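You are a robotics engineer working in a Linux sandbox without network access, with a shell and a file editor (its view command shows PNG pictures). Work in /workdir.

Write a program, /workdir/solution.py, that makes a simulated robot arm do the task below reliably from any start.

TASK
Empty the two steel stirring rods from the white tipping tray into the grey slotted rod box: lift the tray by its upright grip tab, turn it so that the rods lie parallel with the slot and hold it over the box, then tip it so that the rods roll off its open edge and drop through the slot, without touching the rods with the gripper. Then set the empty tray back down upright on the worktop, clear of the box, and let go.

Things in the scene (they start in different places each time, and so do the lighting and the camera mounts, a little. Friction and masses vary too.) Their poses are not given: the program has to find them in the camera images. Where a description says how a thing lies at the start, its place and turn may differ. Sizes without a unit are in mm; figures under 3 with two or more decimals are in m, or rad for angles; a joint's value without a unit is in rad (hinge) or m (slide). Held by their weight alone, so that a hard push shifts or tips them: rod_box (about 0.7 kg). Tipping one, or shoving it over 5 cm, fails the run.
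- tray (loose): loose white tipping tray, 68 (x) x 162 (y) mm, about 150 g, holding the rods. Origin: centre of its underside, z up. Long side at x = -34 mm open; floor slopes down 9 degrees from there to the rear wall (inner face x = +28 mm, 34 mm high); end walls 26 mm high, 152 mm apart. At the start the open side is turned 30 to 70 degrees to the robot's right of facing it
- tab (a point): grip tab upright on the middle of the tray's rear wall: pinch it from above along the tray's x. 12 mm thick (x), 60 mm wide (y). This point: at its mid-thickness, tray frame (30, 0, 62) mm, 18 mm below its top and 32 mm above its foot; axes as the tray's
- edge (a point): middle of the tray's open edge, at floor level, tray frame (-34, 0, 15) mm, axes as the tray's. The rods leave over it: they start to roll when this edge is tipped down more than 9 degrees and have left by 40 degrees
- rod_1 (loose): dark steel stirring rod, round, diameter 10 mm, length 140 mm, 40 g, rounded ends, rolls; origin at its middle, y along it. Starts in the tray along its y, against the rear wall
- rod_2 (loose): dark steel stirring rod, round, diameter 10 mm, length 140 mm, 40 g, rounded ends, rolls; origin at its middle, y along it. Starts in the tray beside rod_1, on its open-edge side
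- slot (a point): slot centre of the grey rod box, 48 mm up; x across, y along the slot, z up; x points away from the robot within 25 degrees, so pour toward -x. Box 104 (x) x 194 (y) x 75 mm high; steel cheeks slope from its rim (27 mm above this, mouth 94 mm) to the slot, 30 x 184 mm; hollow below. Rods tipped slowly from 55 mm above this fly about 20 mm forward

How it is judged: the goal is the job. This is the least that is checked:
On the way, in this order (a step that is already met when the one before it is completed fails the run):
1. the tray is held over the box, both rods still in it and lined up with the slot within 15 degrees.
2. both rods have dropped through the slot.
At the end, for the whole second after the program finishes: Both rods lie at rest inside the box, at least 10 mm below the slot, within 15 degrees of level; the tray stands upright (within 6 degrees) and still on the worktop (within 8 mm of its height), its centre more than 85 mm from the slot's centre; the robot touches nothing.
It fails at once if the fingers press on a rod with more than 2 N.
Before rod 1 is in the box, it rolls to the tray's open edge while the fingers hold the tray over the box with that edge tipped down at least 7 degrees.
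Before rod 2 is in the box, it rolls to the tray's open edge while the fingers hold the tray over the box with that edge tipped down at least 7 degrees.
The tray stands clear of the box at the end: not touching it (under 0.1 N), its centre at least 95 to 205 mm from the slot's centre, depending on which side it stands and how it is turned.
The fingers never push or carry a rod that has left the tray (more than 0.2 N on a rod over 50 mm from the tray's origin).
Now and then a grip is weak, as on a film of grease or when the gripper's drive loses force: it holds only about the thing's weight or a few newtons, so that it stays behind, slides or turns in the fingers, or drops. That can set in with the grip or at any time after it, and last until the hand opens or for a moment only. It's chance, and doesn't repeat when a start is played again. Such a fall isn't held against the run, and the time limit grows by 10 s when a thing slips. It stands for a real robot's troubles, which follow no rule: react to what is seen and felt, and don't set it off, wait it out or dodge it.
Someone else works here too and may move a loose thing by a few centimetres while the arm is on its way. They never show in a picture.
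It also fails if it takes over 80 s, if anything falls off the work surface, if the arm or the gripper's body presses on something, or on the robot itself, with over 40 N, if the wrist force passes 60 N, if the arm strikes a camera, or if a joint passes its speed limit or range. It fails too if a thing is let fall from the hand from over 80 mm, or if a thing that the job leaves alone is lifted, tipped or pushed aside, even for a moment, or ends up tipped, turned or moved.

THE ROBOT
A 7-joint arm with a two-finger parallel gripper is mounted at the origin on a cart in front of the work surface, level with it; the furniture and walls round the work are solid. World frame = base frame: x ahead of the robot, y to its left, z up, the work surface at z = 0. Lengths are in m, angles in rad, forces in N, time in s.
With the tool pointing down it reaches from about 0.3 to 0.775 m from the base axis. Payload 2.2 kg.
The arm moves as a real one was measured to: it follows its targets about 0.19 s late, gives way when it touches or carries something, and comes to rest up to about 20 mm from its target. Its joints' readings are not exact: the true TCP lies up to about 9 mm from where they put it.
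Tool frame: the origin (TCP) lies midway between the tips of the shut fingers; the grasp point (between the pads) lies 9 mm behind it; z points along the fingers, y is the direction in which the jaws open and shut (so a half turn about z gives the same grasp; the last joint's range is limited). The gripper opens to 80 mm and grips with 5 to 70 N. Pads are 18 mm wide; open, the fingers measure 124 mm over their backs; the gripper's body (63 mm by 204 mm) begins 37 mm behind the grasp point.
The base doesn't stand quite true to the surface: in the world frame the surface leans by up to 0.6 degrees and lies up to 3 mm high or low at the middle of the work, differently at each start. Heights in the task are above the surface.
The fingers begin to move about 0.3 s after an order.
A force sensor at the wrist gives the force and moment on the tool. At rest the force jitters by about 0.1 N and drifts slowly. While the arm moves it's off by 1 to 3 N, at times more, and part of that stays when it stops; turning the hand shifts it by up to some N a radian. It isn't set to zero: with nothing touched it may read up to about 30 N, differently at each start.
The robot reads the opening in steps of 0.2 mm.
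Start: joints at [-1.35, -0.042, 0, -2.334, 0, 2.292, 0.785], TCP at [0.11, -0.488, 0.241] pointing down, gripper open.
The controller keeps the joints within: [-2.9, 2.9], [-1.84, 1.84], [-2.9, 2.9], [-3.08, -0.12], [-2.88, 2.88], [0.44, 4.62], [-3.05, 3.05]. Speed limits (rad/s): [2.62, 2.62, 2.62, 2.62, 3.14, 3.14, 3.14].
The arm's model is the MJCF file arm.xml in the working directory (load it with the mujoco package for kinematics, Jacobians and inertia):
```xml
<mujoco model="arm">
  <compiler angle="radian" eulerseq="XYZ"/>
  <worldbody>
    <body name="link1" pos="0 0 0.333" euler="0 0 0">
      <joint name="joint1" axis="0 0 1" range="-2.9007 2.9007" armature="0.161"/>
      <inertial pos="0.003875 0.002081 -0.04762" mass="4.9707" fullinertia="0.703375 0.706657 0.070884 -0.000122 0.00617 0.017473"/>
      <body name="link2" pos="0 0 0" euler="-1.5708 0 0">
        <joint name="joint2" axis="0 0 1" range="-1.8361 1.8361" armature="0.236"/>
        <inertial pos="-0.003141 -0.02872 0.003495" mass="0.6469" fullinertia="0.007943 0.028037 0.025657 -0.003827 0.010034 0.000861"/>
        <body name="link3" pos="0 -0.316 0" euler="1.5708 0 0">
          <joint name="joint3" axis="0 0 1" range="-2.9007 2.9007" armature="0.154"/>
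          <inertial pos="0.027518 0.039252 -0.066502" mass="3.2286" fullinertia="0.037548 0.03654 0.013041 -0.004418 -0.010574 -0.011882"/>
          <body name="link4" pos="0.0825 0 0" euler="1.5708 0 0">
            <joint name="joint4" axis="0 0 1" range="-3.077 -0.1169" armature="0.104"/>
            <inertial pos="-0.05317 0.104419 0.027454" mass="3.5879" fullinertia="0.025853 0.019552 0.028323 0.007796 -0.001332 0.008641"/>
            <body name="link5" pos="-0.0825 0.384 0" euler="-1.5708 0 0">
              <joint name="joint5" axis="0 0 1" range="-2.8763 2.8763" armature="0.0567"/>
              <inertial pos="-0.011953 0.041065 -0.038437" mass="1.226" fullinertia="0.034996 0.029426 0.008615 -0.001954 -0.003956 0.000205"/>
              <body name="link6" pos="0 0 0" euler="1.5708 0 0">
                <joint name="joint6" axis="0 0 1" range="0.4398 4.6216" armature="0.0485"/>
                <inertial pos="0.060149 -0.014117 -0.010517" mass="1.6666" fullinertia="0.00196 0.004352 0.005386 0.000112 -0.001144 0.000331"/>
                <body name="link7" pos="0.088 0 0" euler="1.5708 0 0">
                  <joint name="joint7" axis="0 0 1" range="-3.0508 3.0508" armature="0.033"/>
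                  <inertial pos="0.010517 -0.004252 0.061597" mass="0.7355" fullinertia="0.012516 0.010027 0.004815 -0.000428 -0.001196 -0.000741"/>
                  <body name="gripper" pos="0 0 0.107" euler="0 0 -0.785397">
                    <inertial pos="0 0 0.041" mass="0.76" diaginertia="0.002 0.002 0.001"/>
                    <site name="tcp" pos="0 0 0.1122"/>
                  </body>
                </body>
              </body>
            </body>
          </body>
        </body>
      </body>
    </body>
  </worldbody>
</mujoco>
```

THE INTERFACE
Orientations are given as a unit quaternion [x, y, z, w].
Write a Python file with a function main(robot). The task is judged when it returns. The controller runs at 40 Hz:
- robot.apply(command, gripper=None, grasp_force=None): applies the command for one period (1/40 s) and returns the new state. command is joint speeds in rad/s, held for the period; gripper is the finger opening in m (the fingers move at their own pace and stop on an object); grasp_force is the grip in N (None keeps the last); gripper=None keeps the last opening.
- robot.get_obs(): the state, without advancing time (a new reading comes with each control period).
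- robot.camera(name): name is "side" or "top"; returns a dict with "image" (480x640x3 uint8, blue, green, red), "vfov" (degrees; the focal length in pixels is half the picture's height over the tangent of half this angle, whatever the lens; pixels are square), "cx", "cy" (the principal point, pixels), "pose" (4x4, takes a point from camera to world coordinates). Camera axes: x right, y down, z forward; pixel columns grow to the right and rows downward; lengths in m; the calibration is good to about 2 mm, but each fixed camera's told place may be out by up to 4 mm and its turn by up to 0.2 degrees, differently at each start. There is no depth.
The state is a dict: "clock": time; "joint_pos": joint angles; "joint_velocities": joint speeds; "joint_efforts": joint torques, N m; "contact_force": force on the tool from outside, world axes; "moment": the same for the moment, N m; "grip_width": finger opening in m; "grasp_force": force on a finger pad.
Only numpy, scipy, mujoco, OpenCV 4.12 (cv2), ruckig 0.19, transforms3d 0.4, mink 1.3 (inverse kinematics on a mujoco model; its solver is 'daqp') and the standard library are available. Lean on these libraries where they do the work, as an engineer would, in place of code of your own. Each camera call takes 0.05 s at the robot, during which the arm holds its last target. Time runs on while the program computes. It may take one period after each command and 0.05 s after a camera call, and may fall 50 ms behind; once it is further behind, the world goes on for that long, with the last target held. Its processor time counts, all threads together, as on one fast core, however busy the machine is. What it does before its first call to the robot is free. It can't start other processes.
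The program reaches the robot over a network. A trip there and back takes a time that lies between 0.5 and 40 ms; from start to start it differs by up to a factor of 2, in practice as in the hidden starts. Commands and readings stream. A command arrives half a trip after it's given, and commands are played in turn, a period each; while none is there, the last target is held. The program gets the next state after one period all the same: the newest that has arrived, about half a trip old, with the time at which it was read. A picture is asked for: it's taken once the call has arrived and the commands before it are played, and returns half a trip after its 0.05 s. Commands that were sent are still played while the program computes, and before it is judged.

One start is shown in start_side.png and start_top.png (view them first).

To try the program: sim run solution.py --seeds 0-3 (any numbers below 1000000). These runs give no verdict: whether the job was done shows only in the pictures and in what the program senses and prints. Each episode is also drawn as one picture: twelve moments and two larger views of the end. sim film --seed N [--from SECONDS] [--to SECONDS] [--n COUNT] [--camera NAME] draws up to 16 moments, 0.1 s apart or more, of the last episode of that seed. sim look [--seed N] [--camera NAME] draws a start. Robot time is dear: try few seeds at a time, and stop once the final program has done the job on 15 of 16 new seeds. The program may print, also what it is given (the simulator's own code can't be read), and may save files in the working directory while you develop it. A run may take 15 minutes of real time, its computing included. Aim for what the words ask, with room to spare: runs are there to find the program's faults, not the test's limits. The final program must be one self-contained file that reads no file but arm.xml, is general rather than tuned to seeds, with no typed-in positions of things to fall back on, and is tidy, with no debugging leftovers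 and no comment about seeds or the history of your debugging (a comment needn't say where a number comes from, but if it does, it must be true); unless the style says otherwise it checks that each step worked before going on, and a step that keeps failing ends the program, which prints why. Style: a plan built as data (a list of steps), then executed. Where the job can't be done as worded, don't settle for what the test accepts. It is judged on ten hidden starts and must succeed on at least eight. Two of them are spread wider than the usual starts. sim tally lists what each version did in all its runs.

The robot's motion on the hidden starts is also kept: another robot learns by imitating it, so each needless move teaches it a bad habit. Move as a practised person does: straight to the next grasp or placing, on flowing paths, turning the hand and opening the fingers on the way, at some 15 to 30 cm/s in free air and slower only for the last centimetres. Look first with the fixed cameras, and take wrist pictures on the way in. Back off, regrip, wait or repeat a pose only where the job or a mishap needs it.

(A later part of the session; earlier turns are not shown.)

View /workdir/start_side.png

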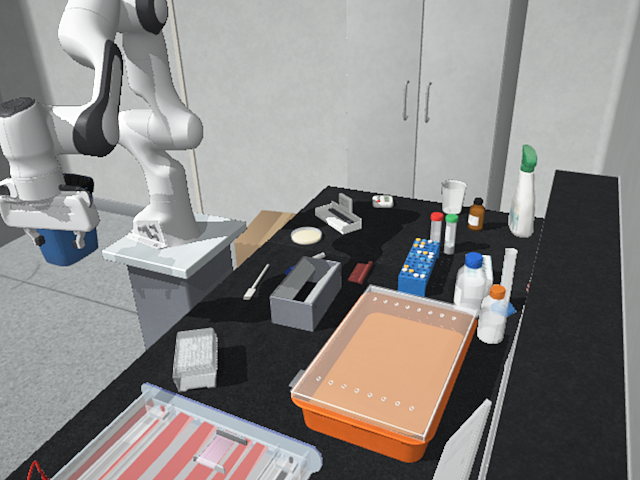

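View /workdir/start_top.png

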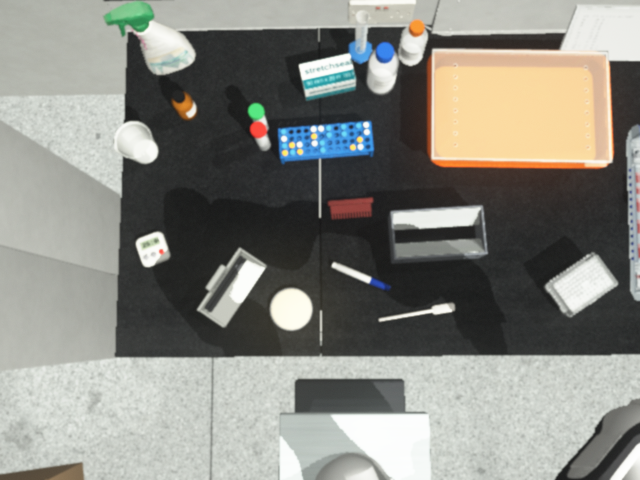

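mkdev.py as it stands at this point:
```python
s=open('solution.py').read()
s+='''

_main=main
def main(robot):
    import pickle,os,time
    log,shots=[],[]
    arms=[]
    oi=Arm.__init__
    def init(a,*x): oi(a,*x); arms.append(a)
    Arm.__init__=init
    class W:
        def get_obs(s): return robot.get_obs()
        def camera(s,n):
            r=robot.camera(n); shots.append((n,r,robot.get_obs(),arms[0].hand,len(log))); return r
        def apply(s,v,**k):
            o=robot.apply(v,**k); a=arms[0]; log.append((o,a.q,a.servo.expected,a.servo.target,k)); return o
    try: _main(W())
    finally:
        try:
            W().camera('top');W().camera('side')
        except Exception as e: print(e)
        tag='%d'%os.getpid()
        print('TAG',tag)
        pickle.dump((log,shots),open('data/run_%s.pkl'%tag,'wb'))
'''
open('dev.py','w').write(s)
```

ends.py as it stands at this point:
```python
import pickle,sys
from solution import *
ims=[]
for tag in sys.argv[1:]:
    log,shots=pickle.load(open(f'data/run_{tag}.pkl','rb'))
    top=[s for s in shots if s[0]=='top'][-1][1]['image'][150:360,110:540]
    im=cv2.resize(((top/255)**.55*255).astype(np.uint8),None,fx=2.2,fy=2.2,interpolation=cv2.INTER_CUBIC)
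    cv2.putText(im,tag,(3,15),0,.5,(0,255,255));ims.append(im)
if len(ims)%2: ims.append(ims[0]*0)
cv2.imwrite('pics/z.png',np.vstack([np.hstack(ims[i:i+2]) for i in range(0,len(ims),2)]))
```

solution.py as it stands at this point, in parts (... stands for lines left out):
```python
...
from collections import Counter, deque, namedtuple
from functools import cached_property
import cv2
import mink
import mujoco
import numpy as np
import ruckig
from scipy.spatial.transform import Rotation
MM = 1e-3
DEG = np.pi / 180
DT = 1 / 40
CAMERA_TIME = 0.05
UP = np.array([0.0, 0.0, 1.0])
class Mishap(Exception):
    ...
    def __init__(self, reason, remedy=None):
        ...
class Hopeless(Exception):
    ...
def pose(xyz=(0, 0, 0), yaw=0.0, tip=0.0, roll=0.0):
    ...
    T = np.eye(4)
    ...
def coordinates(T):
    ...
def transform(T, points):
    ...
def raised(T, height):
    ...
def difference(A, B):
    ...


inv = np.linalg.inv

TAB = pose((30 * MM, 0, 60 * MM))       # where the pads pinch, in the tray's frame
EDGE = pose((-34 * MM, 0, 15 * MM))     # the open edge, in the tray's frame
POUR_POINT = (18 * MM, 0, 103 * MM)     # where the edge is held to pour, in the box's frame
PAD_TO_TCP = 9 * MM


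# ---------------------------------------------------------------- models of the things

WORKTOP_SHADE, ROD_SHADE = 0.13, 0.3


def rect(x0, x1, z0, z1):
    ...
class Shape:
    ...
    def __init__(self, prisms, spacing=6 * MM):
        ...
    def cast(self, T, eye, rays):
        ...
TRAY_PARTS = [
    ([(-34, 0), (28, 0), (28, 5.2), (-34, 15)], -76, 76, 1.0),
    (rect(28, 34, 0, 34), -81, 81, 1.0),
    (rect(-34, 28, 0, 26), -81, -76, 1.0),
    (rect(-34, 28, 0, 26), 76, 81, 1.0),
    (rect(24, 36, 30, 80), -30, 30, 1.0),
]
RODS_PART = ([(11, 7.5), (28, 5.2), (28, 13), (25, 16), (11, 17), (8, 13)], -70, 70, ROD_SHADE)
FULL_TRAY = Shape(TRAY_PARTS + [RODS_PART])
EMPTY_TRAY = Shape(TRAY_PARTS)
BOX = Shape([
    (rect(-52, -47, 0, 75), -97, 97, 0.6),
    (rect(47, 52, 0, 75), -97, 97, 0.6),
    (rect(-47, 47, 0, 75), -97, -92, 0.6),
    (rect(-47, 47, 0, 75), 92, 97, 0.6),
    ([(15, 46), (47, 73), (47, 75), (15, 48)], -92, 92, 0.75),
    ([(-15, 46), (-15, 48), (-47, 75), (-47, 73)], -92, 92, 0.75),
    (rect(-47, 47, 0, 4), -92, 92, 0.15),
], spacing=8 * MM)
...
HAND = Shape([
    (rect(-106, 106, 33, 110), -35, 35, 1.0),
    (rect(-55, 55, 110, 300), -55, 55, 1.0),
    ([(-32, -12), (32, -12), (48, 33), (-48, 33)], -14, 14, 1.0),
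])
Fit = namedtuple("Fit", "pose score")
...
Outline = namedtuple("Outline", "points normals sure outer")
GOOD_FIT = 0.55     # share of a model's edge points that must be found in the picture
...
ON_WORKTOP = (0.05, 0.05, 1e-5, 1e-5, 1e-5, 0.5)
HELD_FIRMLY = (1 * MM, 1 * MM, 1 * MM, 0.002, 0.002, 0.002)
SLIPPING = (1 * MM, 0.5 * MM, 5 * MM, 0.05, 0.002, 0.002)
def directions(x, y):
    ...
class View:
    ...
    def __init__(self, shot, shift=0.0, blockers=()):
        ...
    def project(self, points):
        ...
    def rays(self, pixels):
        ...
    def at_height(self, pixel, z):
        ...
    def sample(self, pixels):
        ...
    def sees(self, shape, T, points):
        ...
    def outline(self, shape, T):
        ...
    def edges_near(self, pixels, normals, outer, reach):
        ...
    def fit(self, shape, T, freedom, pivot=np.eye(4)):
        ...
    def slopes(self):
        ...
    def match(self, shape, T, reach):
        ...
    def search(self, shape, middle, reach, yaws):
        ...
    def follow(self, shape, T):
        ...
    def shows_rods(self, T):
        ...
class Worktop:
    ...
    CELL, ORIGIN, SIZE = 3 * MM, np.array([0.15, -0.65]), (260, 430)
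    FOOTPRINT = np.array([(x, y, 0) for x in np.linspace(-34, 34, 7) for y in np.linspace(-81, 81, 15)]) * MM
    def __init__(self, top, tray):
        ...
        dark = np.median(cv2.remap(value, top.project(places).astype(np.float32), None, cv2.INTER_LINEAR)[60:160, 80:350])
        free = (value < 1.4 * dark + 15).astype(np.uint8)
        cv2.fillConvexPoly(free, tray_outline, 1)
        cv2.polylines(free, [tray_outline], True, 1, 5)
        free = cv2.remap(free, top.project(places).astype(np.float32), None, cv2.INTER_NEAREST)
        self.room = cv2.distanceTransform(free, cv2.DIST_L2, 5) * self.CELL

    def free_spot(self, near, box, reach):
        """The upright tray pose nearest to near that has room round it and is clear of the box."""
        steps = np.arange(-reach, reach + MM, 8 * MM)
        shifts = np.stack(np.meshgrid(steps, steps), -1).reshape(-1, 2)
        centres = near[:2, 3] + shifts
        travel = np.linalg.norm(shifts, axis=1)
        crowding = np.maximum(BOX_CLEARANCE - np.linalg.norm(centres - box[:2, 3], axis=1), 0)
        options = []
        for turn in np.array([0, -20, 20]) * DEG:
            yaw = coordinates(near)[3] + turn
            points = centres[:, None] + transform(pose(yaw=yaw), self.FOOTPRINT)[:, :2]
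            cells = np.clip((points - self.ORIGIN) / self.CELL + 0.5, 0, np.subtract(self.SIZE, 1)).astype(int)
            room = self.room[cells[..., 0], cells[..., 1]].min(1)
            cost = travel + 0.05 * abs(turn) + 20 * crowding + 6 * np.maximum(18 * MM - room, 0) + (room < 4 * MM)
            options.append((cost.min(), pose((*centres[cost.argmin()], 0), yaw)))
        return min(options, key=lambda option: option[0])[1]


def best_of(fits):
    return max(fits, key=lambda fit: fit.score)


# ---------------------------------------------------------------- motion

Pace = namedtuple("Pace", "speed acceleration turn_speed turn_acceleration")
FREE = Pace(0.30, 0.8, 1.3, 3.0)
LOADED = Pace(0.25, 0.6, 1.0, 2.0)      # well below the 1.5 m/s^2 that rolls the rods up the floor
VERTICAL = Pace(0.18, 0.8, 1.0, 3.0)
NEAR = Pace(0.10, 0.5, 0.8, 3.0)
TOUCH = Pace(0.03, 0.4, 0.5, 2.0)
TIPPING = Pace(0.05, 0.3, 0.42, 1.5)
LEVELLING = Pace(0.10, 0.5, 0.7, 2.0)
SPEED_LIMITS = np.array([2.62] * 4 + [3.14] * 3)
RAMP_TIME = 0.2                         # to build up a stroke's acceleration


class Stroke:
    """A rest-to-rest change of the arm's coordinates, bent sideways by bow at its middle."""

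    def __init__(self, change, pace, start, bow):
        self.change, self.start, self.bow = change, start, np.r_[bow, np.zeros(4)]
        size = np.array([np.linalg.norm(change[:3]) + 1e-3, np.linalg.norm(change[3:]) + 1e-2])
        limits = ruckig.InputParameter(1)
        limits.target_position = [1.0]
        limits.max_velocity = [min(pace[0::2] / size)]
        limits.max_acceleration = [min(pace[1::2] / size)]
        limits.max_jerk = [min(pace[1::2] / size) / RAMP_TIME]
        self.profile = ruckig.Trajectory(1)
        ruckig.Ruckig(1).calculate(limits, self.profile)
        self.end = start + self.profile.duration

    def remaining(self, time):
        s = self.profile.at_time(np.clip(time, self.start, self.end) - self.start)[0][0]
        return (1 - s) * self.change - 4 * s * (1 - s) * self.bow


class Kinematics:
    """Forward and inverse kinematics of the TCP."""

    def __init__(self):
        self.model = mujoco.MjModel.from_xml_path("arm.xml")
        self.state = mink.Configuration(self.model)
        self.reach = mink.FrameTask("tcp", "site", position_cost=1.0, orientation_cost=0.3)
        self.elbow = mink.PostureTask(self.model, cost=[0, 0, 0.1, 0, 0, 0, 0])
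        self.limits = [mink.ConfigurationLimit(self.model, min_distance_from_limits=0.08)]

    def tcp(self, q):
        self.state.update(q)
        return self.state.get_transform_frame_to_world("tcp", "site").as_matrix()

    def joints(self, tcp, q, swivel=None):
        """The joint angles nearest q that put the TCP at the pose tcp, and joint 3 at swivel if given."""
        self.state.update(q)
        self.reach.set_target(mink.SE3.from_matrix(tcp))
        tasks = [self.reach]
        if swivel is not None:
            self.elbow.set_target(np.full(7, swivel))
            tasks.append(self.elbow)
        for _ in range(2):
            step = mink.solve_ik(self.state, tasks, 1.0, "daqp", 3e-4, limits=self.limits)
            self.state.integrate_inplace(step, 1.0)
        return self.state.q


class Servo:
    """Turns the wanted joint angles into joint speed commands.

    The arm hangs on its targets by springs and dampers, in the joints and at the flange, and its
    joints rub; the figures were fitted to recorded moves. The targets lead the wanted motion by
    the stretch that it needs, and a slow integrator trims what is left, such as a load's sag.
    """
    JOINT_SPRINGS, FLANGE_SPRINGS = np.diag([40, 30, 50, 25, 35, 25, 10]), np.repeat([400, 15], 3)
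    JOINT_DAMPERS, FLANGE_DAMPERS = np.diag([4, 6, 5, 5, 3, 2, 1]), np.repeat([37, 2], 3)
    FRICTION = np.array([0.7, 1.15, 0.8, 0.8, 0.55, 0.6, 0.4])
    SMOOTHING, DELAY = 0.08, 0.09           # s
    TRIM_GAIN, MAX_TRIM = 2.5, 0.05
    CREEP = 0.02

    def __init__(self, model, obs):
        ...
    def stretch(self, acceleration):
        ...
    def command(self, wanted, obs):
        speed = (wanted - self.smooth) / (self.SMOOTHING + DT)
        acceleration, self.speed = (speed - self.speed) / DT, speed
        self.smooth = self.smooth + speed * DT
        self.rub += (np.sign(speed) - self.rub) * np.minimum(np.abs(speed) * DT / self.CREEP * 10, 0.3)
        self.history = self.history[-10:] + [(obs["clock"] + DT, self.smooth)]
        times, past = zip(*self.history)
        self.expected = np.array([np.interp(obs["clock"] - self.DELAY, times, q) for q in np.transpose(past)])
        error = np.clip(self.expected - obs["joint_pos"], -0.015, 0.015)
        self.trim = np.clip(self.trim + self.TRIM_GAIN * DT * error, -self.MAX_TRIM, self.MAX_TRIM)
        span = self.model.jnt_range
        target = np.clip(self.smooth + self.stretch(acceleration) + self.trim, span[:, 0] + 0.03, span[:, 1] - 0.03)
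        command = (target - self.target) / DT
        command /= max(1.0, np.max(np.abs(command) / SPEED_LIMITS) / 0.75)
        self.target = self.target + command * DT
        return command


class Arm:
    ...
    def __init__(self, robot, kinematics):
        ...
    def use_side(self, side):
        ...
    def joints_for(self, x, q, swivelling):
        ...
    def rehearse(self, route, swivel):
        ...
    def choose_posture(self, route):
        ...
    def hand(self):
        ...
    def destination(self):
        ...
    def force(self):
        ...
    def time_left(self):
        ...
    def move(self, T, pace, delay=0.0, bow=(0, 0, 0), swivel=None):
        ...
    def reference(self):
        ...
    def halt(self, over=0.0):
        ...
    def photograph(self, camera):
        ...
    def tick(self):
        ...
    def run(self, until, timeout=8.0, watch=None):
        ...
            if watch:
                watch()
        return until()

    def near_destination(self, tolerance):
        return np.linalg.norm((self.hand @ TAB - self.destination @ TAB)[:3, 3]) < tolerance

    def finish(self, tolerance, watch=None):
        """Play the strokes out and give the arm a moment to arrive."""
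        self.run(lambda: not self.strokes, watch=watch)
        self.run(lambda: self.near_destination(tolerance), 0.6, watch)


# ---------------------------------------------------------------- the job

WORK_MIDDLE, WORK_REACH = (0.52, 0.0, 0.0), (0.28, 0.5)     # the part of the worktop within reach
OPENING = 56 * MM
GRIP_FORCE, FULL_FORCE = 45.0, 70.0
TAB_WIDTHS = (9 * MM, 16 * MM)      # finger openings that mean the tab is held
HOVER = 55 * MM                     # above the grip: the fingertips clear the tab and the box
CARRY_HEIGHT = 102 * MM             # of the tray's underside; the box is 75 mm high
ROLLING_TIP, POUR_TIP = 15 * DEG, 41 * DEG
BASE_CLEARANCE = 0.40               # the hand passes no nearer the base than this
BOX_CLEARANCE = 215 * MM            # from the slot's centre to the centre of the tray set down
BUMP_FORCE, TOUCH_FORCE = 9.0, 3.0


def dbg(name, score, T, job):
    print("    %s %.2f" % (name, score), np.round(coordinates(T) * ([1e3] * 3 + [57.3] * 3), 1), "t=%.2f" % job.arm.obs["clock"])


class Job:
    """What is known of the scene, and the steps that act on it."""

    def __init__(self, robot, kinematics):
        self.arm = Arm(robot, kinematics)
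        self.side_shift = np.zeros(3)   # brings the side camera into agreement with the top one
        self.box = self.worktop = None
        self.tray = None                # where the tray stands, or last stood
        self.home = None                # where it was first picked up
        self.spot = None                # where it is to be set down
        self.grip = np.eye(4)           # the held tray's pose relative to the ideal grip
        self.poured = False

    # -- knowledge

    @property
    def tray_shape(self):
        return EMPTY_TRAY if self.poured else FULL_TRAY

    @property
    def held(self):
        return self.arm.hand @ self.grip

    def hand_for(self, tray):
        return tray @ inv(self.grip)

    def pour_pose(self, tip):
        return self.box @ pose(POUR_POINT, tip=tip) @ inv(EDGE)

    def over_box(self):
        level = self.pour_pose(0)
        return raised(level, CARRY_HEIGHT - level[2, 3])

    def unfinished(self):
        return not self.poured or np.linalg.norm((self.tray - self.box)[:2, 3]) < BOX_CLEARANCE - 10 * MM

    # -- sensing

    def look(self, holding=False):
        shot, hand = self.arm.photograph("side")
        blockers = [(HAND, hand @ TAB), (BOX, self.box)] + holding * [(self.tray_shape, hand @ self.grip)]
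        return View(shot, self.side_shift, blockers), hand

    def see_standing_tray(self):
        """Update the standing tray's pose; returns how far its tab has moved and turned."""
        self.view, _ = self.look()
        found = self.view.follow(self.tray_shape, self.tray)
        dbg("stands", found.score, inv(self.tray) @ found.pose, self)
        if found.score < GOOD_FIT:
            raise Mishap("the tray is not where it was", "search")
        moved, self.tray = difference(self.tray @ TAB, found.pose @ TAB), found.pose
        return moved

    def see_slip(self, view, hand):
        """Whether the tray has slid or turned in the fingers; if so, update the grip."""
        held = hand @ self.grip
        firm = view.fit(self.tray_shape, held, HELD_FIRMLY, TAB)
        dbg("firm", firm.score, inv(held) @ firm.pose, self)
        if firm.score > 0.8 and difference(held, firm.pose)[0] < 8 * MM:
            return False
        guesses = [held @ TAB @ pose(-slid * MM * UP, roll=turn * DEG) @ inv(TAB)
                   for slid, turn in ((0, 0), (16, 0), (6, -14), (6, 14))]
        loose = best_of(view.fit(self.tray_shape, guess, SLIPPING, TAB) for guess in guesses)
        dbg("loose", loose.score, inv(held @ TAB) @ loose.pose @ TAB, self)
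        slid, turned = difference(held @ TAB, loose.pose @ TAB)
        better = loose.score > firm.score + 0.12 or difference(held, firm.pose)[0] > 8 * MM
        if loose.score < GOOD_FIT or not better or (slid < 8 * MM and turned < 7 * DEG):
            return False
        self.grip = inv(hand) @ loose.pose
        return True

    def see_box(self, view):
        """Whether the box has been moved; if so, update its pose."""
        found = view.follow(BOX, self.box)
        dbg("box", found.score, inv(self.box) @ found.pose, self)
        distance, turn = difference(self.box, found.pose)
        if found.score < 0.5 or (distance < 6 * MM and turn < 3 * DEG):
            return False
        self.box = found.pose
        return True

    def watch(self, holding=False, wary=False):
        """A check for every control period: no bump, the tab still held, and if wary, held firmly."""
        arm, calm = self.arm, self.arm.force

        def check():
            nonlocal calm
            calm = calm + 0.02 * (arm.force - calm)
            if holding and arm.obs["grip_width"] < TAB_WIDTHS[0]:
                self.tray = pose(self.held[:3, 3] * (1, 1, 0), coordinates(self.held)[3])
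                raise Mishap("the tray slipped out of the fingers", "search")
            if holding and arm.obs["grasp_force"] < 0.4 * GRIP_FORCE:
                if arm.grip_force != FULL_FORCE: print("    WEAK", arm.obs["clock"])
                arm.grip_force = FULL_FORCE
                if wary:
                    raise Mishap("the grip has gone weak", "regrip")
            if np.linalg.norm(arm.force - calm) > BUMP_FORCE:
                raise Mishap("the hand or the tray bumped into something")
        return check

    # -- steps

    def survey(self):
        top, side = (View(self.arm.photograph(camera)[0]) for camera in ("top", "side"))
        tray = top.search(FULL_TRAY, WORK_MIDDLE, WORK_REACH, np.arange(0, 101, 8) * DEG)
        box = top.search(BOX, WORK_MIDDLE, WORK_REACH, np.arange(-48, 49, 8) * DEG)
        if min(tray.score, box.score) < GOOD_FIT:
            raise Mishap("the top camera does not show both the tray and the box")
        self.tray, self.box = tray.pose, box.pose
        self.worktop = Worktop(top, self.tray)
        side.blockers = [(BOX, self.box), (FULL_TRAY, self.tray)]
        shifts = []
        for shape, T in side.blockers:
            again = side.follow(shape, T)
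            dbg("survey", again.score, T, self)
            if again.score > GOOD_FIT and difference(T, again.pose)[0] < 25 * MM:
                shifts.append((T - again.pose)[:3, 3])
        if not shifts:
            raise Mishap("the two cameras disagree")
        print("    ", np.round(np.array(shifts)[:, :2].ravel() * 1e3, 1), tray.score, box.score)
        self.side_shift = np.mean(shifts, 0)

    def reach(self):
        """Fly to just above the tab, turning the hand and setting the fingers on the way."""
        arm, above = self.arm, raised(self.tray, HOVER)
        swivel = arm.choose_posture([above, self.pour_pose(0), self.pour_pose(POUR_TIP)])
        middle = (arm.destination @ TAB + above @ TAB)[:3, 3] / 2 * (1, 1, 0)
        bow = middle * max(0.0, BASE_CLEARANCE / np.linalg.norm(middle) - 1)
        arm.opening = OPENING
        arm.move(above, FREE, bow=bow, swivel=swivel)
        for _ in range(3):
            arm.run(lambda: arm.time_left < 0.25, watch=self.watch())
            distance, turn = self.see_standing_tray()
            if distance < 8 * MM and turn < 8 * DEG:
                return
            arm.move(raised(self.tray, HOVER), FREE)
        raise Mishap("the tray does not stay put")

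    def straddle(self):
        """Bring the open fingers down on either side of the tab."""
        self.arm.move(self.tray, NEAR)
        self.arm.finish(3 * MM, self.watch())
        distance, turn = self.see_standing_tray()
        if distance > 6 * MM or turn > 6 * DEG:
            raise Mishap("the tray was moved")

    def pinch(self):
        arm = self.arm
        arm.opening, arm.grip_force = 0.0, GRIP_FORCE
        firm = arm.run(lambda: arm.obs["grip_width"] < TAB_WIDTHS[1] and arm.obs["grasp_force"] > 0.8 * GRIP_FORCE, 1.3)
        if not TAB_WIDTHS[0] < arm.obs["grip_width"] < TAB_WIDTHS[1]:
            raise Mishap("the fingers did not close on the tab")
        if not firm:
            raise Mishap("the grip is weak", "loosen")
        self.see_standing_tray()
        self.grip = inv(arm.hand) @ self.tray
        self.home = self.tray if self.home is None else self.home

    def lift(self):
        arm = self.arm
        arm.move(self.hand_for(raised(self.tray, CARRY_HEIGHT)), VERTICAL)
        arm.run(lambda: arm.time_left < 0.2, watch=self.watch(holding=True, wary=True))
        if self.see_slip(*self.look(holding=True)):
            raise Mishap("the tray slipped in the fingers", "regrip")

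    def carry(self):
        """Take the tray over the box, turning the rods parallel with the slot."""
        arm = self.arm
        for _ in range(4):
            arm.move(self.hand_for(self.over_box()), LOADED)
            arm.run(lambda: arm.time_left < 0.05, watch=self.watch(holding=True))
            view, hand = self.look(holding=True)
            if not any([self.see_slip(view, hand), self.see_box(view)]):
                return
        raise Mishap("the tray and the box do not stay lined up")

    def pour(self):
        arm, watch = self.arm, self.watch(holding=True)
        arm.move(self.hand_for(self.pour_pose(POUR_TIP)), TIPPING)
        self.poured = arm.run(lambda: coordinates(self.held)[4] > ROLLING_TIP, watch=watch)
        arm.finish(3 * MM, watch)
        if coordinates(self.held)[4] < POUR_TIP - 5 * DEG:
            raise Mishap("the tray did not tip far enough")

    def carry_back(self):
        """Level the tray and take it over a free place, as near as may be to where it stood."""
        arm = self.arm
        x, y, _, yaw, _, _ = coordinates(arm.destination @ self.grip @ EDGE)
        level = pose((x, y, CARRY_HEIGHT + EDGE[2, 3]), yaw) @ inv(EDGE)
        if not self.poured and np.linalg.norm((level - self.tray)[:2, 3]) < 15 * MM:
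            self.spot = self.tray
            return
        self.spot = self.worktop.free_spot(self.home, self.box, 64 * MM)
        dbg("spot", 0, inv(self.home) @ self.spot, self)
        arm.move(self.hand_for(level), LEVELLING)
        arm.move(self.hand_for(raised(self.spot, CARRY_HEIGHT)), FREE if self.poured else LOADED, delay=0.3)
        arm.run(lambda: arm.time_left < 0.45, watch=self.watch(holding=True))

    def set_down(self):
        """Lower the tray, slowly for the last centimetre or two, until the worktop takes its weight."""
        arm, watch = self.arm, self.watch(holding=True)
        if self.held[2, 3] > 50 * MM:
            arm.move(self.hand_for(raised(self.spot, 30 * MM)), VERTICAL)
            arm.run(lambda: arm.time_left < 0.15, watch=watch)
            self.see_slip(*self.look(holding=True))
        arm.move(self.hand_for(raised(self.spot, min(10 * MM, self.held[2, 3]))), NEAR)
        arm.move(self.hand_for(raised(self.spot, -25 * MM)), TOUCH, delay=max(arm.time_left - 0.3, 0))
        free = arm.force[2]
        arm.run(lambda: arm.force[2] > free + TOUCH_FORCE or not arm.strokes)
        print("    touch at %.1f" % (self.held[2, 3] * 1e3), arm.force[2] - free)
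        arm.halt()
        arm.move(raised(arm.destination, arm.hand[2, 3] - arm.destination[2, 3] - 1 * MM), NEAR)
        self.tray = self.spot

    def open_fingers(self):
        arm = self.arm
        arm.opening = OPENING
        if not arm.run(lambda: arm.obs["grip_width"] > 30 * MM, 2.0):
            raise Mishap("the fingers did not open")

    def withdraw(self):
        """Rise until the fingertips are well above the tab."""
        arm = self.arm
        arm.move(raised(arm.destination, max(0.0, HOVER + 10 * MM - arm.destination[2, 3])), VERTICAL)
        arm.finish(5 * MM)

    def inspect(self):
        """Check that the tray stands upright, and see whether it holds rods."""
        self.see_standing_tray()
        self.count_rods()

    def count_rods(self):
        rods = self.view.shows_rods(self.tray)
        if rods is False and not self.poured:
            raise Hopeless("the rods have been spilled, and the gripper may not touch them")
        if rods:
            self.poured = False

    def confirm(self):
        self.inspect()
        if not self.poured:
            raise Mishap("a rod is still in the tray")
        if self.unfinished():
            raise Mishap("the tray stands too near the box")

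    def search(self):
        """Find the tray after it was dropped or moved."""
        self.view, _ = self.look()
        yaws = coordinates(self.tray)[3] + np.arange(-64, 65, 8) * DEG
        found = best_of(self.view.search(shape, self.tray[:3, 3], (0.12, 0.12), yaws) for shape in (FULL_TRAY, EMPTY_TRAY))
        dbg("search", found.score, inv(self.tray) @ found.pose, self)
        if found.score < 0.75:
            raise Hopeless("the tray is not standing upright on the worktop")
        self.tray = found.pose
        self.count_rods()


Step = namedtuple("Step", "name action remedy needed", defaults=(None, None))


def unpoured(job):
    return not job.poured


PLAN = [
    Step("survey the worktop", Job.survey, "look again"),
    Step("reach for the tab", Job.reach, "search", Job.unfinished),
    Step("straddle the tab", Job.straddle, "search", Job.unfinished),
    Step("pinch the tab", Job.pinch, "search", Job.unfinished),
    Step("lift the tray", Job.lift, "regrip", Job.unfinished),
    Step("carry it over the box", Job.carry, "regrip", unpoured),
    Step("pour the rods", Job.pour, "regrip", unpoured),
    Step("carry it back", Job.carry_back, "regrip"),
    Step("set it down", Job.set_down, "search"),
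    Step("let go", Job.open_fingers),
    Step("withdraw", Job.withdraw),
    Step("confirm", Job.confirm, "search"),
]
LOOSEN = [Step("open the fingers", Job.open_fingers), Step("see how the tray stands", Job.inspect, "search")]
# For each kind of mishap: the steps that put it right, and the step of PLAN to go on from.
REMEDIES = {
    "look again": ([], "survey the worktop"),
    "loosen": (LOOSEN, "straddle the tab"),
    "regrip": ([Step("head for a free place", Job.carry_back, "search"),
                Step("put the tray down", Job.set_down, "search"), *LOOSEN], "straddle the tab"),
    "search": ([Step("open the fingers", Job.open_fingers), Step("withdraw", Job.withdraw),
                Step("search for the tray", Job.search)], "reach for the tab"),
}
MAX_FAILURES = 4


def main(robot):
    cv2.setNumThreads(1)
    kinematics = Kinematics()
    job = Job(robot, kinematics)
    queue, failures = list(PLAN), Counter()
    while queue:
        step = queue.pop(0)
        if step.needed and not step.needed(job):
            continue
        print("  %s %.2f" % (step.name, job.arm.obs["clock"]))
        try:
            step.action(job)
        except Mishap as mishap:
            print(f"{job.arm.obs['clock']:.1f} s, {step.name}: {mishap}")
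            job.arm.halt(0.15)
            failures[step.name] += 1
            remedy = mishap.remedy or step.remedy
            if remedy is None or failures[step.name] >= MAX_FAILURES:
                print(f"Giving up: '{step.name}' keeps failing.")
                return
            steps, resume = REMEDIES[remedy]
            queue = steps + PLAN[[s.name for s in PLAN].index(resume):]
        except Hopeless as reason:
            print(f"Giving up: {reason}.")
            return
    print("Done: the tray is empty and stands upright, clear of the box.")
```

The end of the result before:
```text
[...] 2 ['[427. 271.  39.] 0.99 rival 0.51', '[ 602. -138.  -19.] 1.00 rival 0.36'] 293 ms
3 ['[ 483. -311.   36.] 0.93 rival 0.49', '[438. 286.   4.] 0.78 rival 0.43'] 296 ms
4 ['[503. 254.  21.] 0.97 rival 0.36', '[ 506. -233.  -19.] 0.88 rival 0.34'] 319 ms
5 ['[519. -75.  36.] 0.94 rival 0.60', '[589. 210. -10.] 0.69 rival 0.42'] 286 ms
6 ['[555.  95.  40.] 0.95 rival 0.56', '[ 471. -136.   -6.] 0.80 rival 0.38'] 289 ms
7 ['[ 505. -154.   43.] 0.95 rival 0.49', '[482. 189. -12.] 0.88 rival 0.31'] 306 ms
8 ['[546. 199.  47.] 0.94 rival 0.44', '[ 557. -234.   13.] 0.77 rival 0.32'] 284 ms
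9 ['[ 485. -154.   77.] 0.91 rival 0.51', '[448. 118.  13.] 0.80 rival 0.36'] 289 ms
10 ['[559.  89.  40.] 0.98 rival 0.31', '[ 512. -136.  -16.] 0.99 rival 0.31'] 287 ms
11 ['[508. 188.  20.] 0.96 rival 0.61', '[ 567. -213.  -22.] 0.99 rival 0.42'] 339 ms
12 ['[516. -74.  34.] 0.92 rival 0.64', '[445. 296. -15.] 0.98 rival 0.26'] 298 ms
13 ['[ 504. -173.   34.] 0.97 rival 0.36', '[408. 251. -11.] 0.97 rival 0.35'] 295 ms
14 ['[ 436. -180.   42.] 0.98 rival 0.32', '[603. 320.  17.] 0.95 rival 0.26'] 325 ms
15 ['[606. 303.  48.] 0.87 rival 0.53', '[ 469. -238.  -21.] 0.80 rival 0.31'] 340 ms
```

```bash
cd /workdir; python - <<'E'
s=open('/workdir/solution.py').read()
def rep(a,b):
    global s
    assert s.count(a)==1,(a,s.count(a)); s=s.replace(a,b)
s=s[:s.index("# ---------------------------------------------------------------- the job")]
rep("    CREEP = 0.02\n","    REVERSAL = 0.002                        # joint travel over which the friction turns round\n")
rep("np.abs(speed) * DT / self.CREEP * 10, 0.3)","np.abs(speed) * DT / self.REVERSAL, 0.3)")
s+='''# ---------------------------------------------------------------- the job

WORK_MIDDLE, WORK_REACH = (0.52, 0.0, 0.0), (0.28, 0.5)     # the part of the worktop within reach
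OPENING = 56 * MM
GRIP_FORCE, FULL_FORCE = 45.0, 70.0
TAB_WIDTHS = (9 * MM, 16 * MM)      # finger openings that mean the tab is held
HOVER = 55 * MM                     # above the grip: the fingertips clear the tab and the box
CARRY_HEIGHT = 102 * MM             # of the tray's underside; the box is 75 mm high
ROLLING_TIP, POUR_TIP = 15 * DEG, 41 * DEG
BASE_CLEARANCE = 0.40               # the hand's way to the tray bends out to this from the base
BUMP_FORCE, TOUCH_FORCE = 9.0, 3.0


class Job:
    """What is known of the scene, and the steps that act on it."""

    def __init__(self, robot, kinematics):
        self.arm = Arm(robot, kinematics)
        self.side_shift = np.zeros(3)   # brings the side camera into agreement with the top one
        self.worktop = self.box = None
        self.box_rechecked = False      # the top camera has seen the box since the tray was lifted
        self.tray = None                # where the tray stands, or last stood
        self.home = None                # where it was first picked up
        self.spot = None                # where it is to be set down
        self.grip = np.eye(4)           # the held tray's pose relative to the ideal grip
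        self.holding = self.poured = False

    # -- what is known

    @property
    def tray_shape(self):
        return EMPTY_TRAY if self.poured else FULL_TRAY

    @property
    def held(self):
        return self.arm.hand @ self.grip

    def pour_pose(self, tip):
        return self.box @ pose(POUR_POINT, tip=tip) @ inv(EDGE)

    def is_holding(self):
        return self.holding

    def is_unpoured(self):
        return not self.poured

    def is_unfinished(self):
        return not self.poured or np.linalg.norm((self.tray - self.box)[:2, 3]) < BOX_CLEARANCE

    # -- sensing

    def look(self):
        """The side camera's view, and the hand's pose in it."""
        shot, hand = self.arm.photograph("side")
        blockers = [(HAND, hand @ TAB), (BOX, self.box)]
        if self.holding:
            blockers.append((self.tray_shape, hand @ self.grip))
        return View(shot, self.side_shift, blockers), hand

    def see_tray_moved(self, view):
        """Update the standing tray's pose; whether it has changed enough to matter to the grip."""
        found = view.follow(self.tray_shape, self.tray)
        if found.score < GOOD_FIT:
            raise Mishap("the tray is not where it was", "search")
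        distance, turn = difference(self.tray @ TAB, found.pose @ TAB)
        self.tray = found.pose
        return distance > 7 * MM or turn > 7 * DEG

    def see_box_moved(self, view):
        """Whether the box has been moved; if so, update its pose."""
        found = view.follow(BOX, self.box)
        if found.score < GOOD_FIT + 0.05:
            if self.box_rechecked:
                return False
            raise Mishap("the side camera does not show the box well enough", "check the box")
        distance, turn = difference(self.box, found.pose)
        if distance < 6 * MM and turn < 3 * DEG:
            return False
        self.box = found.pose
        return True

    def see_slip(self, view, hand):
        """Whether the tray has slid down or turned between the pads; if so, update the grip."""
        pads = hand @ self.grip @ TAB

        def slip(fit):
            _, _, z, _, _, roll = coordinates(inv(pads) @ fit.pose @ TAB)
            return z < -8 * MM or abs(roll) > 8 * DEG

        firm = view.fit(self.tray_shape, pads @ inv(TAB), HELD_FIRMLY, TAB)
        if firm.score > 0.85 and not slip(firm):
            return False
        guesses = [pads @ pose(-slid * MM * UP, roll=turn * DEG) @ inv(TAB)
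                   for slid, turn in ((8, 0), (20, 0), (6, -15), (6, 15), (18, -15), (18, 15))]
        loose = best_of(view.fit(self.tray_shape, guess, SLIPPING, TAB) for guess in guesses)
        if not slip(loose) or loose.score < max(0.7, firm.score + (0.0 if slip(firm) else 0.12)):
            return False
        self.grip = inv(hand) @ loose.pose
        return True

    def see_rods(self, view):
        rods = view.shows_rods(self.tray)
        if rods is False and not self.poured:
            raise Hopeless("the rods have been spilled, and the gripper may not touch them")
        if rods:
            self.poured = False

    def watch(self, regrip_if_weak=False):
        """A check for every control period: nothing is bumped, and what is held stays held."""
        arm, calm = self.arm, self.arm.force

        def check():
            nonlocal calm
            calm = calm + 0.02 * (arm.force - calm)
            if self.holding and arm.obs["grip_width"] < TAB_WIDTHS[0]:
                self.tray = pose(self.held[:3, 3] * (1, 1, 0), coordinates(self.held)[3])
                raise Mishap("the tray slipped out of the fingers", "search")
            if self.holding and arm.obs["grasp_force"] < 0.4 * GRIP_FORCE:
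                arm.grip_force = FULL_FORCE
                if regrip_if_weak:
                    raise Mishap("the grip has gone weak")
            if np.linalg.norm(arm.force - calm) > BUMP_FORCE:
                raise Mishap("the hand or the tray bumped into something")
        return check

    # -- steps

    def move_tray(self, T, pace, delay=0.0):
        self.arm.move(T @ inv(self.grip), pace, delay)

    def survey(self):
        """Find the tray and the box from above, and see how far the side camera disagrees."""
        top, side = (View(self.arm.photograph(camera)[0]) for camera in ("top", "side"))
        tray = top.search(FULL_TRAY, WORK_MIDDLE, WORK_REACH, np.arange(0, 101, 8) * DEG)
        box = top.search(BOX, WORK_MIDDLE, WORK_REACH, np.arange(-48, 49, 8) * DEG)
        if min(tray.score, box.score) < GOOD_FIT:
            raise Mishap("the top camera does not show both the tray and the box")
        self.tray, self.box = tray.pose, box.pose
        self.worktop = Worktop(top, self.tray)
        side.blockers = [(BOX, self.box), (FULL_TRAY, self.tray)]
        shifts = []
        for shape, T in side.blockers:
            again = side.follow(shape, T)
            if again.score > GOOD_FIT and difference(T, again.pose)[0] < 25 * MM:
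                shifts.append((T - again.pose)[:3, 3])
        if not shifts:
            raise Mishap("the two cameras disagree")
        self.side_shift = np.mean(shifts, 0)

    def reach(self):
        """Fly to just above the tab, turning the hand and setting the fingers on the way."""
        arm, above = self.arm, raised(self.tray, HOVER)
        swivel = arm.choose_posture([above, self.pour_pose(0), self.pour_pose(POUR_TIP)])
        middle = (arm.destination @ TAB + above @ TAB)[:3, 3] / 2 * (1, 1, 0)
        bow = middle * max(0.0, BASE_CLEARANCE / np.linalg.norm(middle) - 1)
        arm.opening = OPENING
        arm.move(above, FREE, bow=bow, swivel=swivel)
        for _ in range(3):
            arm.run(lambda: arm.time_left < 0.3 and arm.obs["grip_width"] > OPENING / 2, watch=self.watch())
            if not self.see_tray_moved(self.look()[0]):
                return
            arm.move(raised(self.tray, HOVER), FREE)
        raise Mishap("the tray does not stay put")

    def straddle(self):
        """Bring the open fingers down on either side of the tab."""
        arm = self.arm
        arm.move(self.tray, NEAR)
        arm.run(lambda: arm.time_left < 0.1 and arm.near_destination(15 * MM), 3.0, self.watch())
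        if not arm.near_destination(15 * MM):
            raise Mishap("the hand did not get to the tab")
        if self.see_tray_moved(self.look()[0]):
            raise Mishap("the tray was moved")

    def pinch(self):
        """Close on the tab, and see where that has left the tray."""
        arm = self.arm
        arm.opening, arm.grip_force = 0.0, GRIP_FORCE
        firm = arm.run(lambda: arm.obs["grip_width"] < TAB_WIDTHS[1] and arm.obs["grasp_force"] > 0.8 * GRIP_FORCE, 1.3)
        if not TAB_WIDTHS[0] < arm.obs["grip_width"] < TAB_WIDTHS[1]:
            raise Mishap("the fingers did not close on the tab")
        if not firm:
            raise Mishap("the grip is weak", "loosen")
        view, hand = self.look()
        self.see_tray_moved(view)
        self.grip, self.holding = inv(hand) @ self.tray, True
        if self.home is None:
            self.home = self.tray

    def lift(self):
        """Start the tray straight up; the next step bends the path once it is well off the worktop."""
        self.move_tray(raised(self.tray, CARRY_HEIGHT), VERTICAL)
        self.arm.run(lambda: self.arm.time_left < 0.5, watch=self.watch(regrip_if_weak=True))

    def carry(self):
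        """Take the tray over the box, turning the rods parallel with the slot."""
        arm = self.arm

        def head_for_box():
            level = self.pour_pose(0)
            self.move_tray(raised(level, CARRY_HEIGHT - level[2, 3]), LOADED)

        head_for_box()
        arm.run(lambda: self.held[2, 3] > 0.6 * CARRY_HEIGHT, 1.0, self.watch(regrip_if_weak=True))
        if self.see_slip(*self.look()):
            raise Mishap("the tray slipped in the fingers")
        for _ in range(4):
            arm.run(lambda: arm.time_left < 0.1, watch=self.watch())
            view, hand = self.look()
            if not any([self.see_slip(view, hand), self.see_box_moved(view)]):
                return
            head_for_box()
        raise Mishap("the tray and the box do not stay lined up")

    def pour(self):
        """Tip the tray slowly about its open edge."""
        arm, watch = self.arm, self.watch()
        self.move_tray(self.pour_pose(POUR_TIP), TIPPING)
        self.poured = arm.run(lambda: coordinates(self.held)[4] > ROLLING_TIP, 3.0, watch)
        if not arm.run(lambda: coordinates(self.held)[4] > POUR_TIP - 2 * DEG, 3.5, watch):
            raise Mishap("the tray did not tip far enough")

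    def carry_back(self):
        """Level the tray and take it over a free place, as near as may be to where it stood."""
        arm = self.arm
        x, y, _, yaw, _, _ = coordinates(arm.destination @ self.grip @ EDGE)
        level = pose((x, y, CARRY_HEIGHT + EDGE[2, 3]), yaw) @ inv(EDGE)
        if not self.poured and np.linalg.norm((level - self.tray)[:2, 3]) < 15 * MM:
            self.spot = self.tray
            return
        self.spot = self.worktop.free_spot(self.home, self.box)
        self.move_tray(level, LEVELLING)
        self.move_tray(raised(self.spot, CARRY_HEIGHT), FREE if self.poured else LOADED, delay=0.3)
        arm.run(lambda: arm.time_left < 0.5, watch=self.watch())

    def set_down(self):
        """Lower the tray, slowly for the last centimetre, until the worktop takes its weight."""
        arm, watch = self.arm, self.watch()
        height = (arm.destination @ self.grip)[2, 3]
        self.move_tray(raised(self.spot, min(12 * MM, height)), VERTICAL)
        arm.run(lambda: arm.time_left < 0.3, watch=watch)
        if height > 50 * MM and self.see_slip(*self.look()):
            self.move_tray(raised(self.spot, 12 * MM), VERTICAL)
        # The hand goes a little below where it gripped the standing tray, at the most.
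        lowest = raised(arm.destination, -8 * MM - arm.destination[2, 3])
        arm.move(lowest, TOUCH, delay=max(arm.time_left - 0.25, 0))
        free = arm.force[2]
        arm.run(lambda: arm.force[2] > free + TOUCH_FORCE or not arm.strokes, watch=watch)
        arm.halt()
        arm.move(raised(arm.destination, arm.hand[2, 3] - arm.destination[2, 3] - 1 * MM), NEAR)
        self.tray = self.spot

    def let_go(self):
        arm = self.arm
        arm.opening, self.holding = OPENING, False
        empty = arm.obs["grip_width"] < TAB_WIDTHS[0]
        if not arm.run(lambda: empty or arm.obs["grip_width"] > 24 * MM, 2.0):
            raise Mishap("the fingers did not open")

    def withdraw(self):
        """Rise until the fingertips are well above the tab."""
        arm = self.arm
        arm.move(raised(arm.destination, max(0.0, HOVER + 10 * MM - arm.destination[2, 3])), VERTICAL)
        arm.finish()

    def inspect(self):
        """Check that the tray stands upright, and see whether it holds rods."""
        view, _ = self.look()
        self.see_tray_moved(view)
        self.see_rods(view)

    def confirm(self):
        self.inspect()
        if not self.poured:
            raise Mishap("a rod is still in the tray", "start over")
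        if self.is_unfinished():
            raise Mishap("the tray stands too near the box", "start over")

    def search(self):
        """Find the tray after it was dropped or moved, once it has come to rest."""
        self.arm.run(lambda: False, 0.3)
        view, _ = self.look()
        yaws = coordinates(self.tray)[3] + np.arange(-64, 65, 8) * DEG
        found = best_of(view.search(shape, self.tray[:3, 3], (0.15, 0.15), yaws)
                        for shape in (FULL_TRAY, EMPTY_TRAY))
        if found.score < 0.75:
            raise Hopeless("the tray is not to be seen standing upright on the worktop")
        self.tray = found.pose
        self.see_rods(view)

    def check_box(self):
        """Find the box from above, with the arm out of the way."""
        self.arm.finish(self.watch())
        found = View(self.arm.photograph("top")[0]).follow(BOX, self.box)
        if found.score < GOOD_FIT:
            raise Mishap("neither camera shows the box")
        self.box, self.box_rechecked = found.pose, True


# ---------------------------------------------------------------- the plan

# A step's name, its action, the usual remedy if it fails, and when it is needed (None: always).
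Step = namedtuple("Step", "name action remedy needed", defaults=(None, None))

PLAN = [
    Step("survey the worktop", Job.survey, "look again"),
    Step("reach for the tab", Job.reach, "search", Job.is_unfinished),
    Step("straddle the tab", Job.straddle, "search", Job.is_unfinished),
    Step("pinch the tab", Job.pinch, "search", Job.is_unfinished),
    Step("lift the tray", Job.lift, "regrip", Job.is_holding),
    Step("carry it over the box", Job.carry, "regrip", Job.is_unpoured),
    Step("pour the rods", Job.pour, "regrip", Job.is_unpoured),
    Step("carry it back", Job.carry_back, "regrip", Job.is_holding),
    Step("set it down", Job.set_down, "loosen", Job.is_holding),
    Step("let go", Job.let_go),
    Step("withdraw", Job.withdraw),
    Step("confirm", Job.confirm, "search"),
]

TURN_BACK = Step("turn back", Job.carry_back, "regrip")
PUT_DOWN = Step("put the tray down", Job.set_down, "loosen")
OPEN = Step("open the fingers", Job.let_go)
INSPECT = Step("see how the tray stands", Job.inspect, "search")
BACK_OFF = Step("back off", Job.withdraw)
SEARCH = Step("search for the tray", Job.search)
CHECK_BOX = Step("find the box from above", Job.check_box, "regrip")

# Each remedy: the steps that put things right, and the step of PLAN to go on from.
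REMEDIES = {
    "look again": ([], "survey the worktop"),
    "start over": ([], "reach for the tab"),
    "loosen": ([OPEN, INSPECT], "straddle the tab"),
    "regrip": ([TURN_BACK, PUT_DOWN, OPEN, INSPECT], "straddle the tab"),
    "search": ([OPEN, BACK_OFF, SEARCH], "reach for the tab"),
    "check the box": ([TURN_BACK, CHECK_BOX], "carry it over the box"),
}
MAX_FAILURES = 4    # of any one step


def execute(job):
    """Run PLAN, putting in a remedy after each mishap."""
    queue, failures = list(PLAN), Counter()
    while queue:
        step = queue.pop(0)
        if step.needed and not step.needed(job):
            continue
        try:
            step.action(job)
        except Mishap as mishap:
            print(f"{job.arm.obs['clock']:.1f} s, {step.name}: {mishap}.")
            job.arm.halt(0.15)
            failures[step.name] += 1
            remedy = mishap.remedy or step.remedy
            if remedy is None or failures[step.name] >= MAX_FAILURES:
                raise Hopeless(f"the step '{step.name}' does not succeed: {mishap}") from mishap
            steps, resume = REMEDIES[remedy]
            queue = steps + PLAN[[planned.name for planned in PLAN].index(resume):]


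def main(robot):
    cv2.setNumThreads(1)
    job = Job(robot, Kinematics())
    try:
        execute(job)
    except Hopeless as reason:
        print(f"Giving up: {reason}.")
    else:
        print("Done: the tray was tipped over the slot, and stands empty and upright, clear of the box.")
'''
rep('''    def finish(self, tolerance, watch=None):''','''    def finish(self, watch=None):''')
rep("self.near_destination(tolerance), 0.6","self.near_destination(5 * MM), 0.6")
rep("def free_spot(self, near, box, reach):","def free_spot(self, near, box):")
rep("np.arange(-reach, reach + MM, 8 * MM)","np.arange(-64, 65, 8) * MM")
rep("np.maximum(BOX_CLEARANCE - np","np.maximum(BOX_CLEARANCE + 12 * MM - np")
rep("PAD_TO_TCP = 9 * MM\n","PAD_TO_TCP = 9 * MM\nBOX_CLEARANCE = 207 * MM                # the least from the slot's centre to the emptied tray's\n")
open('/workdir/solution.py','w').write(s)
m=open('/workdir/mkdev.py').read()
m=m.replace("_main=main\n",'''_main=main
def _f(T): return np.round(coordinates(T) * ([1e3] * 3 + [57.3] * 3), 1)
_fo=View.follow
def _follow(v,sh,T):
    r=_fo(v,sh,T); print('     ','box' if sh is BOX else 'tray','%.2f'%r.score,_f(inv(T)@r.pose)[[0,1,3]]); return r
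View.follow=_follow
_ss=Job.see_slip
def _slip(j,v,h):
    g=j.grip;f=v.fit(j.tray_shape,h@g,HELD_FIRMLY,TAB) if 0 else None; r=_ss(j,v,h)
    if r: print('      SLIP',_f(inv(g@TAB)@j.grip@TAB))
    return r
Job.see_slip=_slip
''').replace("s+='''","s=s.replace('''        try:\n            step.action(job)'''.replace('X',''),'''        print(\"  %s %.2f\" % (step.name, job.arm.obs['clock']))\n        try:\n            step.action(job)''')\ns+='''",1)
m=m.replace("        tag=","        g=[o['clock'] for o,*_,k in log if k['gripper']==0 and .009<o['grip_width']<.013 and o['grasp_force']<20]\n        if len(g)>2: print('WEAK',g[1],g[-1],len(g))\n        tag=")
open('/workdir/mkdev.py','w').write(m)
E
python mkdev.py; python -m py_compile dev.py
cat > off3.py <<'E'
import pickle,sys
from solution import *
np.set_printoptions(precision=0,suppress=True,linewidth=250)
for tag in sys.argv[1:]:
    log,shots=pickle.load(open(f'data/run_{tag}.pkl','rb'))
    top=View(shots[0][1]);side=View(shots[1][1])
    tray=top.search(FULL_TRAY, WORK_MIDDLE, WORK_REACH, np.arange(0, 101, 8) * DEG).pose
    box=top.search(BOX, WORK_MIDDLE, WORK_REACH, np.arange(-48, 49, 8) * DEG).pose
    shift=((tray-side.follow(FULL_TRAY,tray).pose)[:3,3]+(box-side.follow(BOX,box).pose)[:3,3])/2
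    n,r,o,hand,i=shots[4];grip=inv(hand)@View(r,shift,[(HAND,hand@TAB)]).follow(FULL_TRAY,tray).pose
    for k,(n,r,o,hand,i) in enumerate(shots[5:-2]):
        if o['grip_width']>.02: continue
        q=np.array(o['joint_pos'])-.05*np.array(o['joint_velocities']);K=Kinematics();hand=K.tcp(q)@inv(K.tcp(o['joint_pos']))@hand
        j=Job.__new__(Job);j.poured=k>0 and np.linalg.norm((hand-box)[:2,3])>.15;out=[]
        for z,ro in((0,0),(12,0),(22,0),(3,14),(3,-14),(15,22),(15,-22)):
            j.grip=grip@TAB@inv(pose((0,0,-z*MM),roll=ro*DEG))@inv(TAB)
            v=View(r,shift,[(HAND,hand@TAB),(BOX,box)]);s=j.see_slip(v,hand)
            e=coordinates(inv(grip@TAB)@j.grip@TAB);out.append('%s %3.0f %3.0f'%('Y' if s else '-',e[2]*1e3,e[5]*57))
        print(tag,k,' | '.join(out))
E
OMP_NUM_THREADS=1 python off3.py 1548 1549 1554 1555 1582 1585 1588 1607 1826 1846 1865
```

```text
1548 0 -   0   0 | -  12   0 | -  22   0 | Y  10  -0 | Y   9  -1 | Y   8  -1 | Y  11   0
1548 1 -   0   0 | Y   1   3 | Y   1   3 | Y   1   1 | Y   1   3 | Y   1   0 | Y   1   2
1548 2 -   0   0 | Y   1   1 | Y   2   1 | Y   2   1 | Y   2   1 | Y   2  -1 | Y   2   2
1548 3 -   0   0 | Y  -8   0 | Y  -3   8 | Y  -8   0 | -   3  14 | Y  -7  -0 | Y  -4   6
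1549 0 Y  -0 -11 | -  12  -0 | Y  13   3 | -   3 -14 | Y   9  -1 | -  14 -22 | Y  17   5
1549 1 -   0  -0 | -  12  -0 | -  22  -0 | -   3 -14 | -   3  14 | -  14 -22 | -  14  22
1549 2 -   0  -0 | -  12  -0 | -  22  -0 | -   3 -14 | -   3  14 | -  14 -22 | -  14  22
1549 3 -   0  -0 | -  12  -0 | -  22  -0 | -   3 -14 | -   3  14 | Y  -8  -1 | -  14  22
1554 0 Y  -4 -12 | -  12   0 | Y  10   0 | Y   6  -3 | Y   4  -5 | -  14 -22 | Y  11   1
1554 1 -   0   0 | Y  -6   1 | Y  -6   1 | Y  -6   1 | Y  -6   1 | Y  -6   1 | Y  -7   2
1554 2 -   0   0 | -  12   0 | Y  -7   1 | -   3 -14 | -   3  14 | Y  -6   1 | Y   4  35
1555 0 -  -0   0 | -  12   0 | Y   9   1 | Y  10   1 | Y   8   0 | Y   8   0 | Y  12   1
1555 1 -  -0   0 | -  12   0 | Y   5   3 | Y   5   3 | Y   3   3 | Y   5   2 | Y   5   4
1555 2 -  -0   0 | Y  -3   6 | -  22   0 | -   3 -14 | -   3  14 | Y  -6   1 | Y  -3   7
1582 0 -   0   0 | -  12   0 | -  22   0 | Y  11  -0 | Y  10  -0 | Y   9  -1 | Y  13   1
1582 1 -   0   0 | Y  -1  -0 | Y  -0   1 | Y  -1  -0 | Y  -3   1 | Y  -0   0 | Y   1   1
1582 2 -   0   0 | Y  -7   1 | Y  -7   1 | Y  -7   1 | Y  -8   1 | Y  -6   0 | Y  -1   6
1585 0 -   0  -0 | -  12  -0 | Y  12   1 | Y  11   0 | Y   9  -1 | Y   8  -1 | Y  14   2
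1585 1 -   0  -0 | -  12  -0 | Y   5   2 | Y   5   1 | Y   4   1 | Y   4  -0 | Y   5   2
1585 2 -   0  -0 | Y  -5   5 | Y  -5   5 | Y  -8   1 | Y  -9   0 | Y  -8  -1 | Y  -3   5
1588 0 -   0   0 | -  12   0 | -  22   0 | Y  11  -0 | Y  10  -0 | Y  10  -0 | Y  13   0
1588 1 -   0   0 | Y   0   2 | Y   0   2 | Y   0   1 | Y   3   6 | Y  -1  -0 | Y   4   4
1588 2 -   0   0 | Y  -6   1 | Y  -6   0 | Y  -6   0 | Y  -7   0 | Y  -6  -0 | Y  -1   5
1607 0 -   0   0 | -  12   0 | -  22   0 | Y  11   0 | Y  10  -0 | Y   9  -0 | Y  12   1
1607 1 -   0   0 | -  12   0 | Y   8   2 | Y   2  -3 | Y   7   1 | Y   6   0 | Y   8   2
1607 2 -   0   0 | -  12   0 | Y   8   3 | Y   8   3 | Y   5   2 | Y   7   1 | Y   9   5
1607 3 -   0   0 | Y  -7   1 | Y  -7   1 | Y  -6   1 | Y  -9   0 | Y  -6   1 | Y  -7   1
1826 0 -   0  -0 | -  12  -0 | Y  19  10 | Y  12   0 | Y   8  -3 | Y   7  -5 | Y  18   5
1846 0 -   0  -0 | -  12  -0 | -  22  -0 | -   3 -14 | Y   8  -3 | Y   7  -5 | Y  17   4
1846 1 -   0  -0 | -  12  -0 | Y   5   0 | Y   5   0 | Y   5   0 | Y   5  -1 | Y   6   1
1865 0 -   0  -0 | -  12  -0 | -  22  -0 | Y   9  -0 | Y   8  -0 | Y   7  -1 | Y  15   4
1865 1 -   0  -0 | Y   1  -0 | Y   2  -0 | Y   2  -0 | Y   2  -0 | Y   2 -26 | -  14  22
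```

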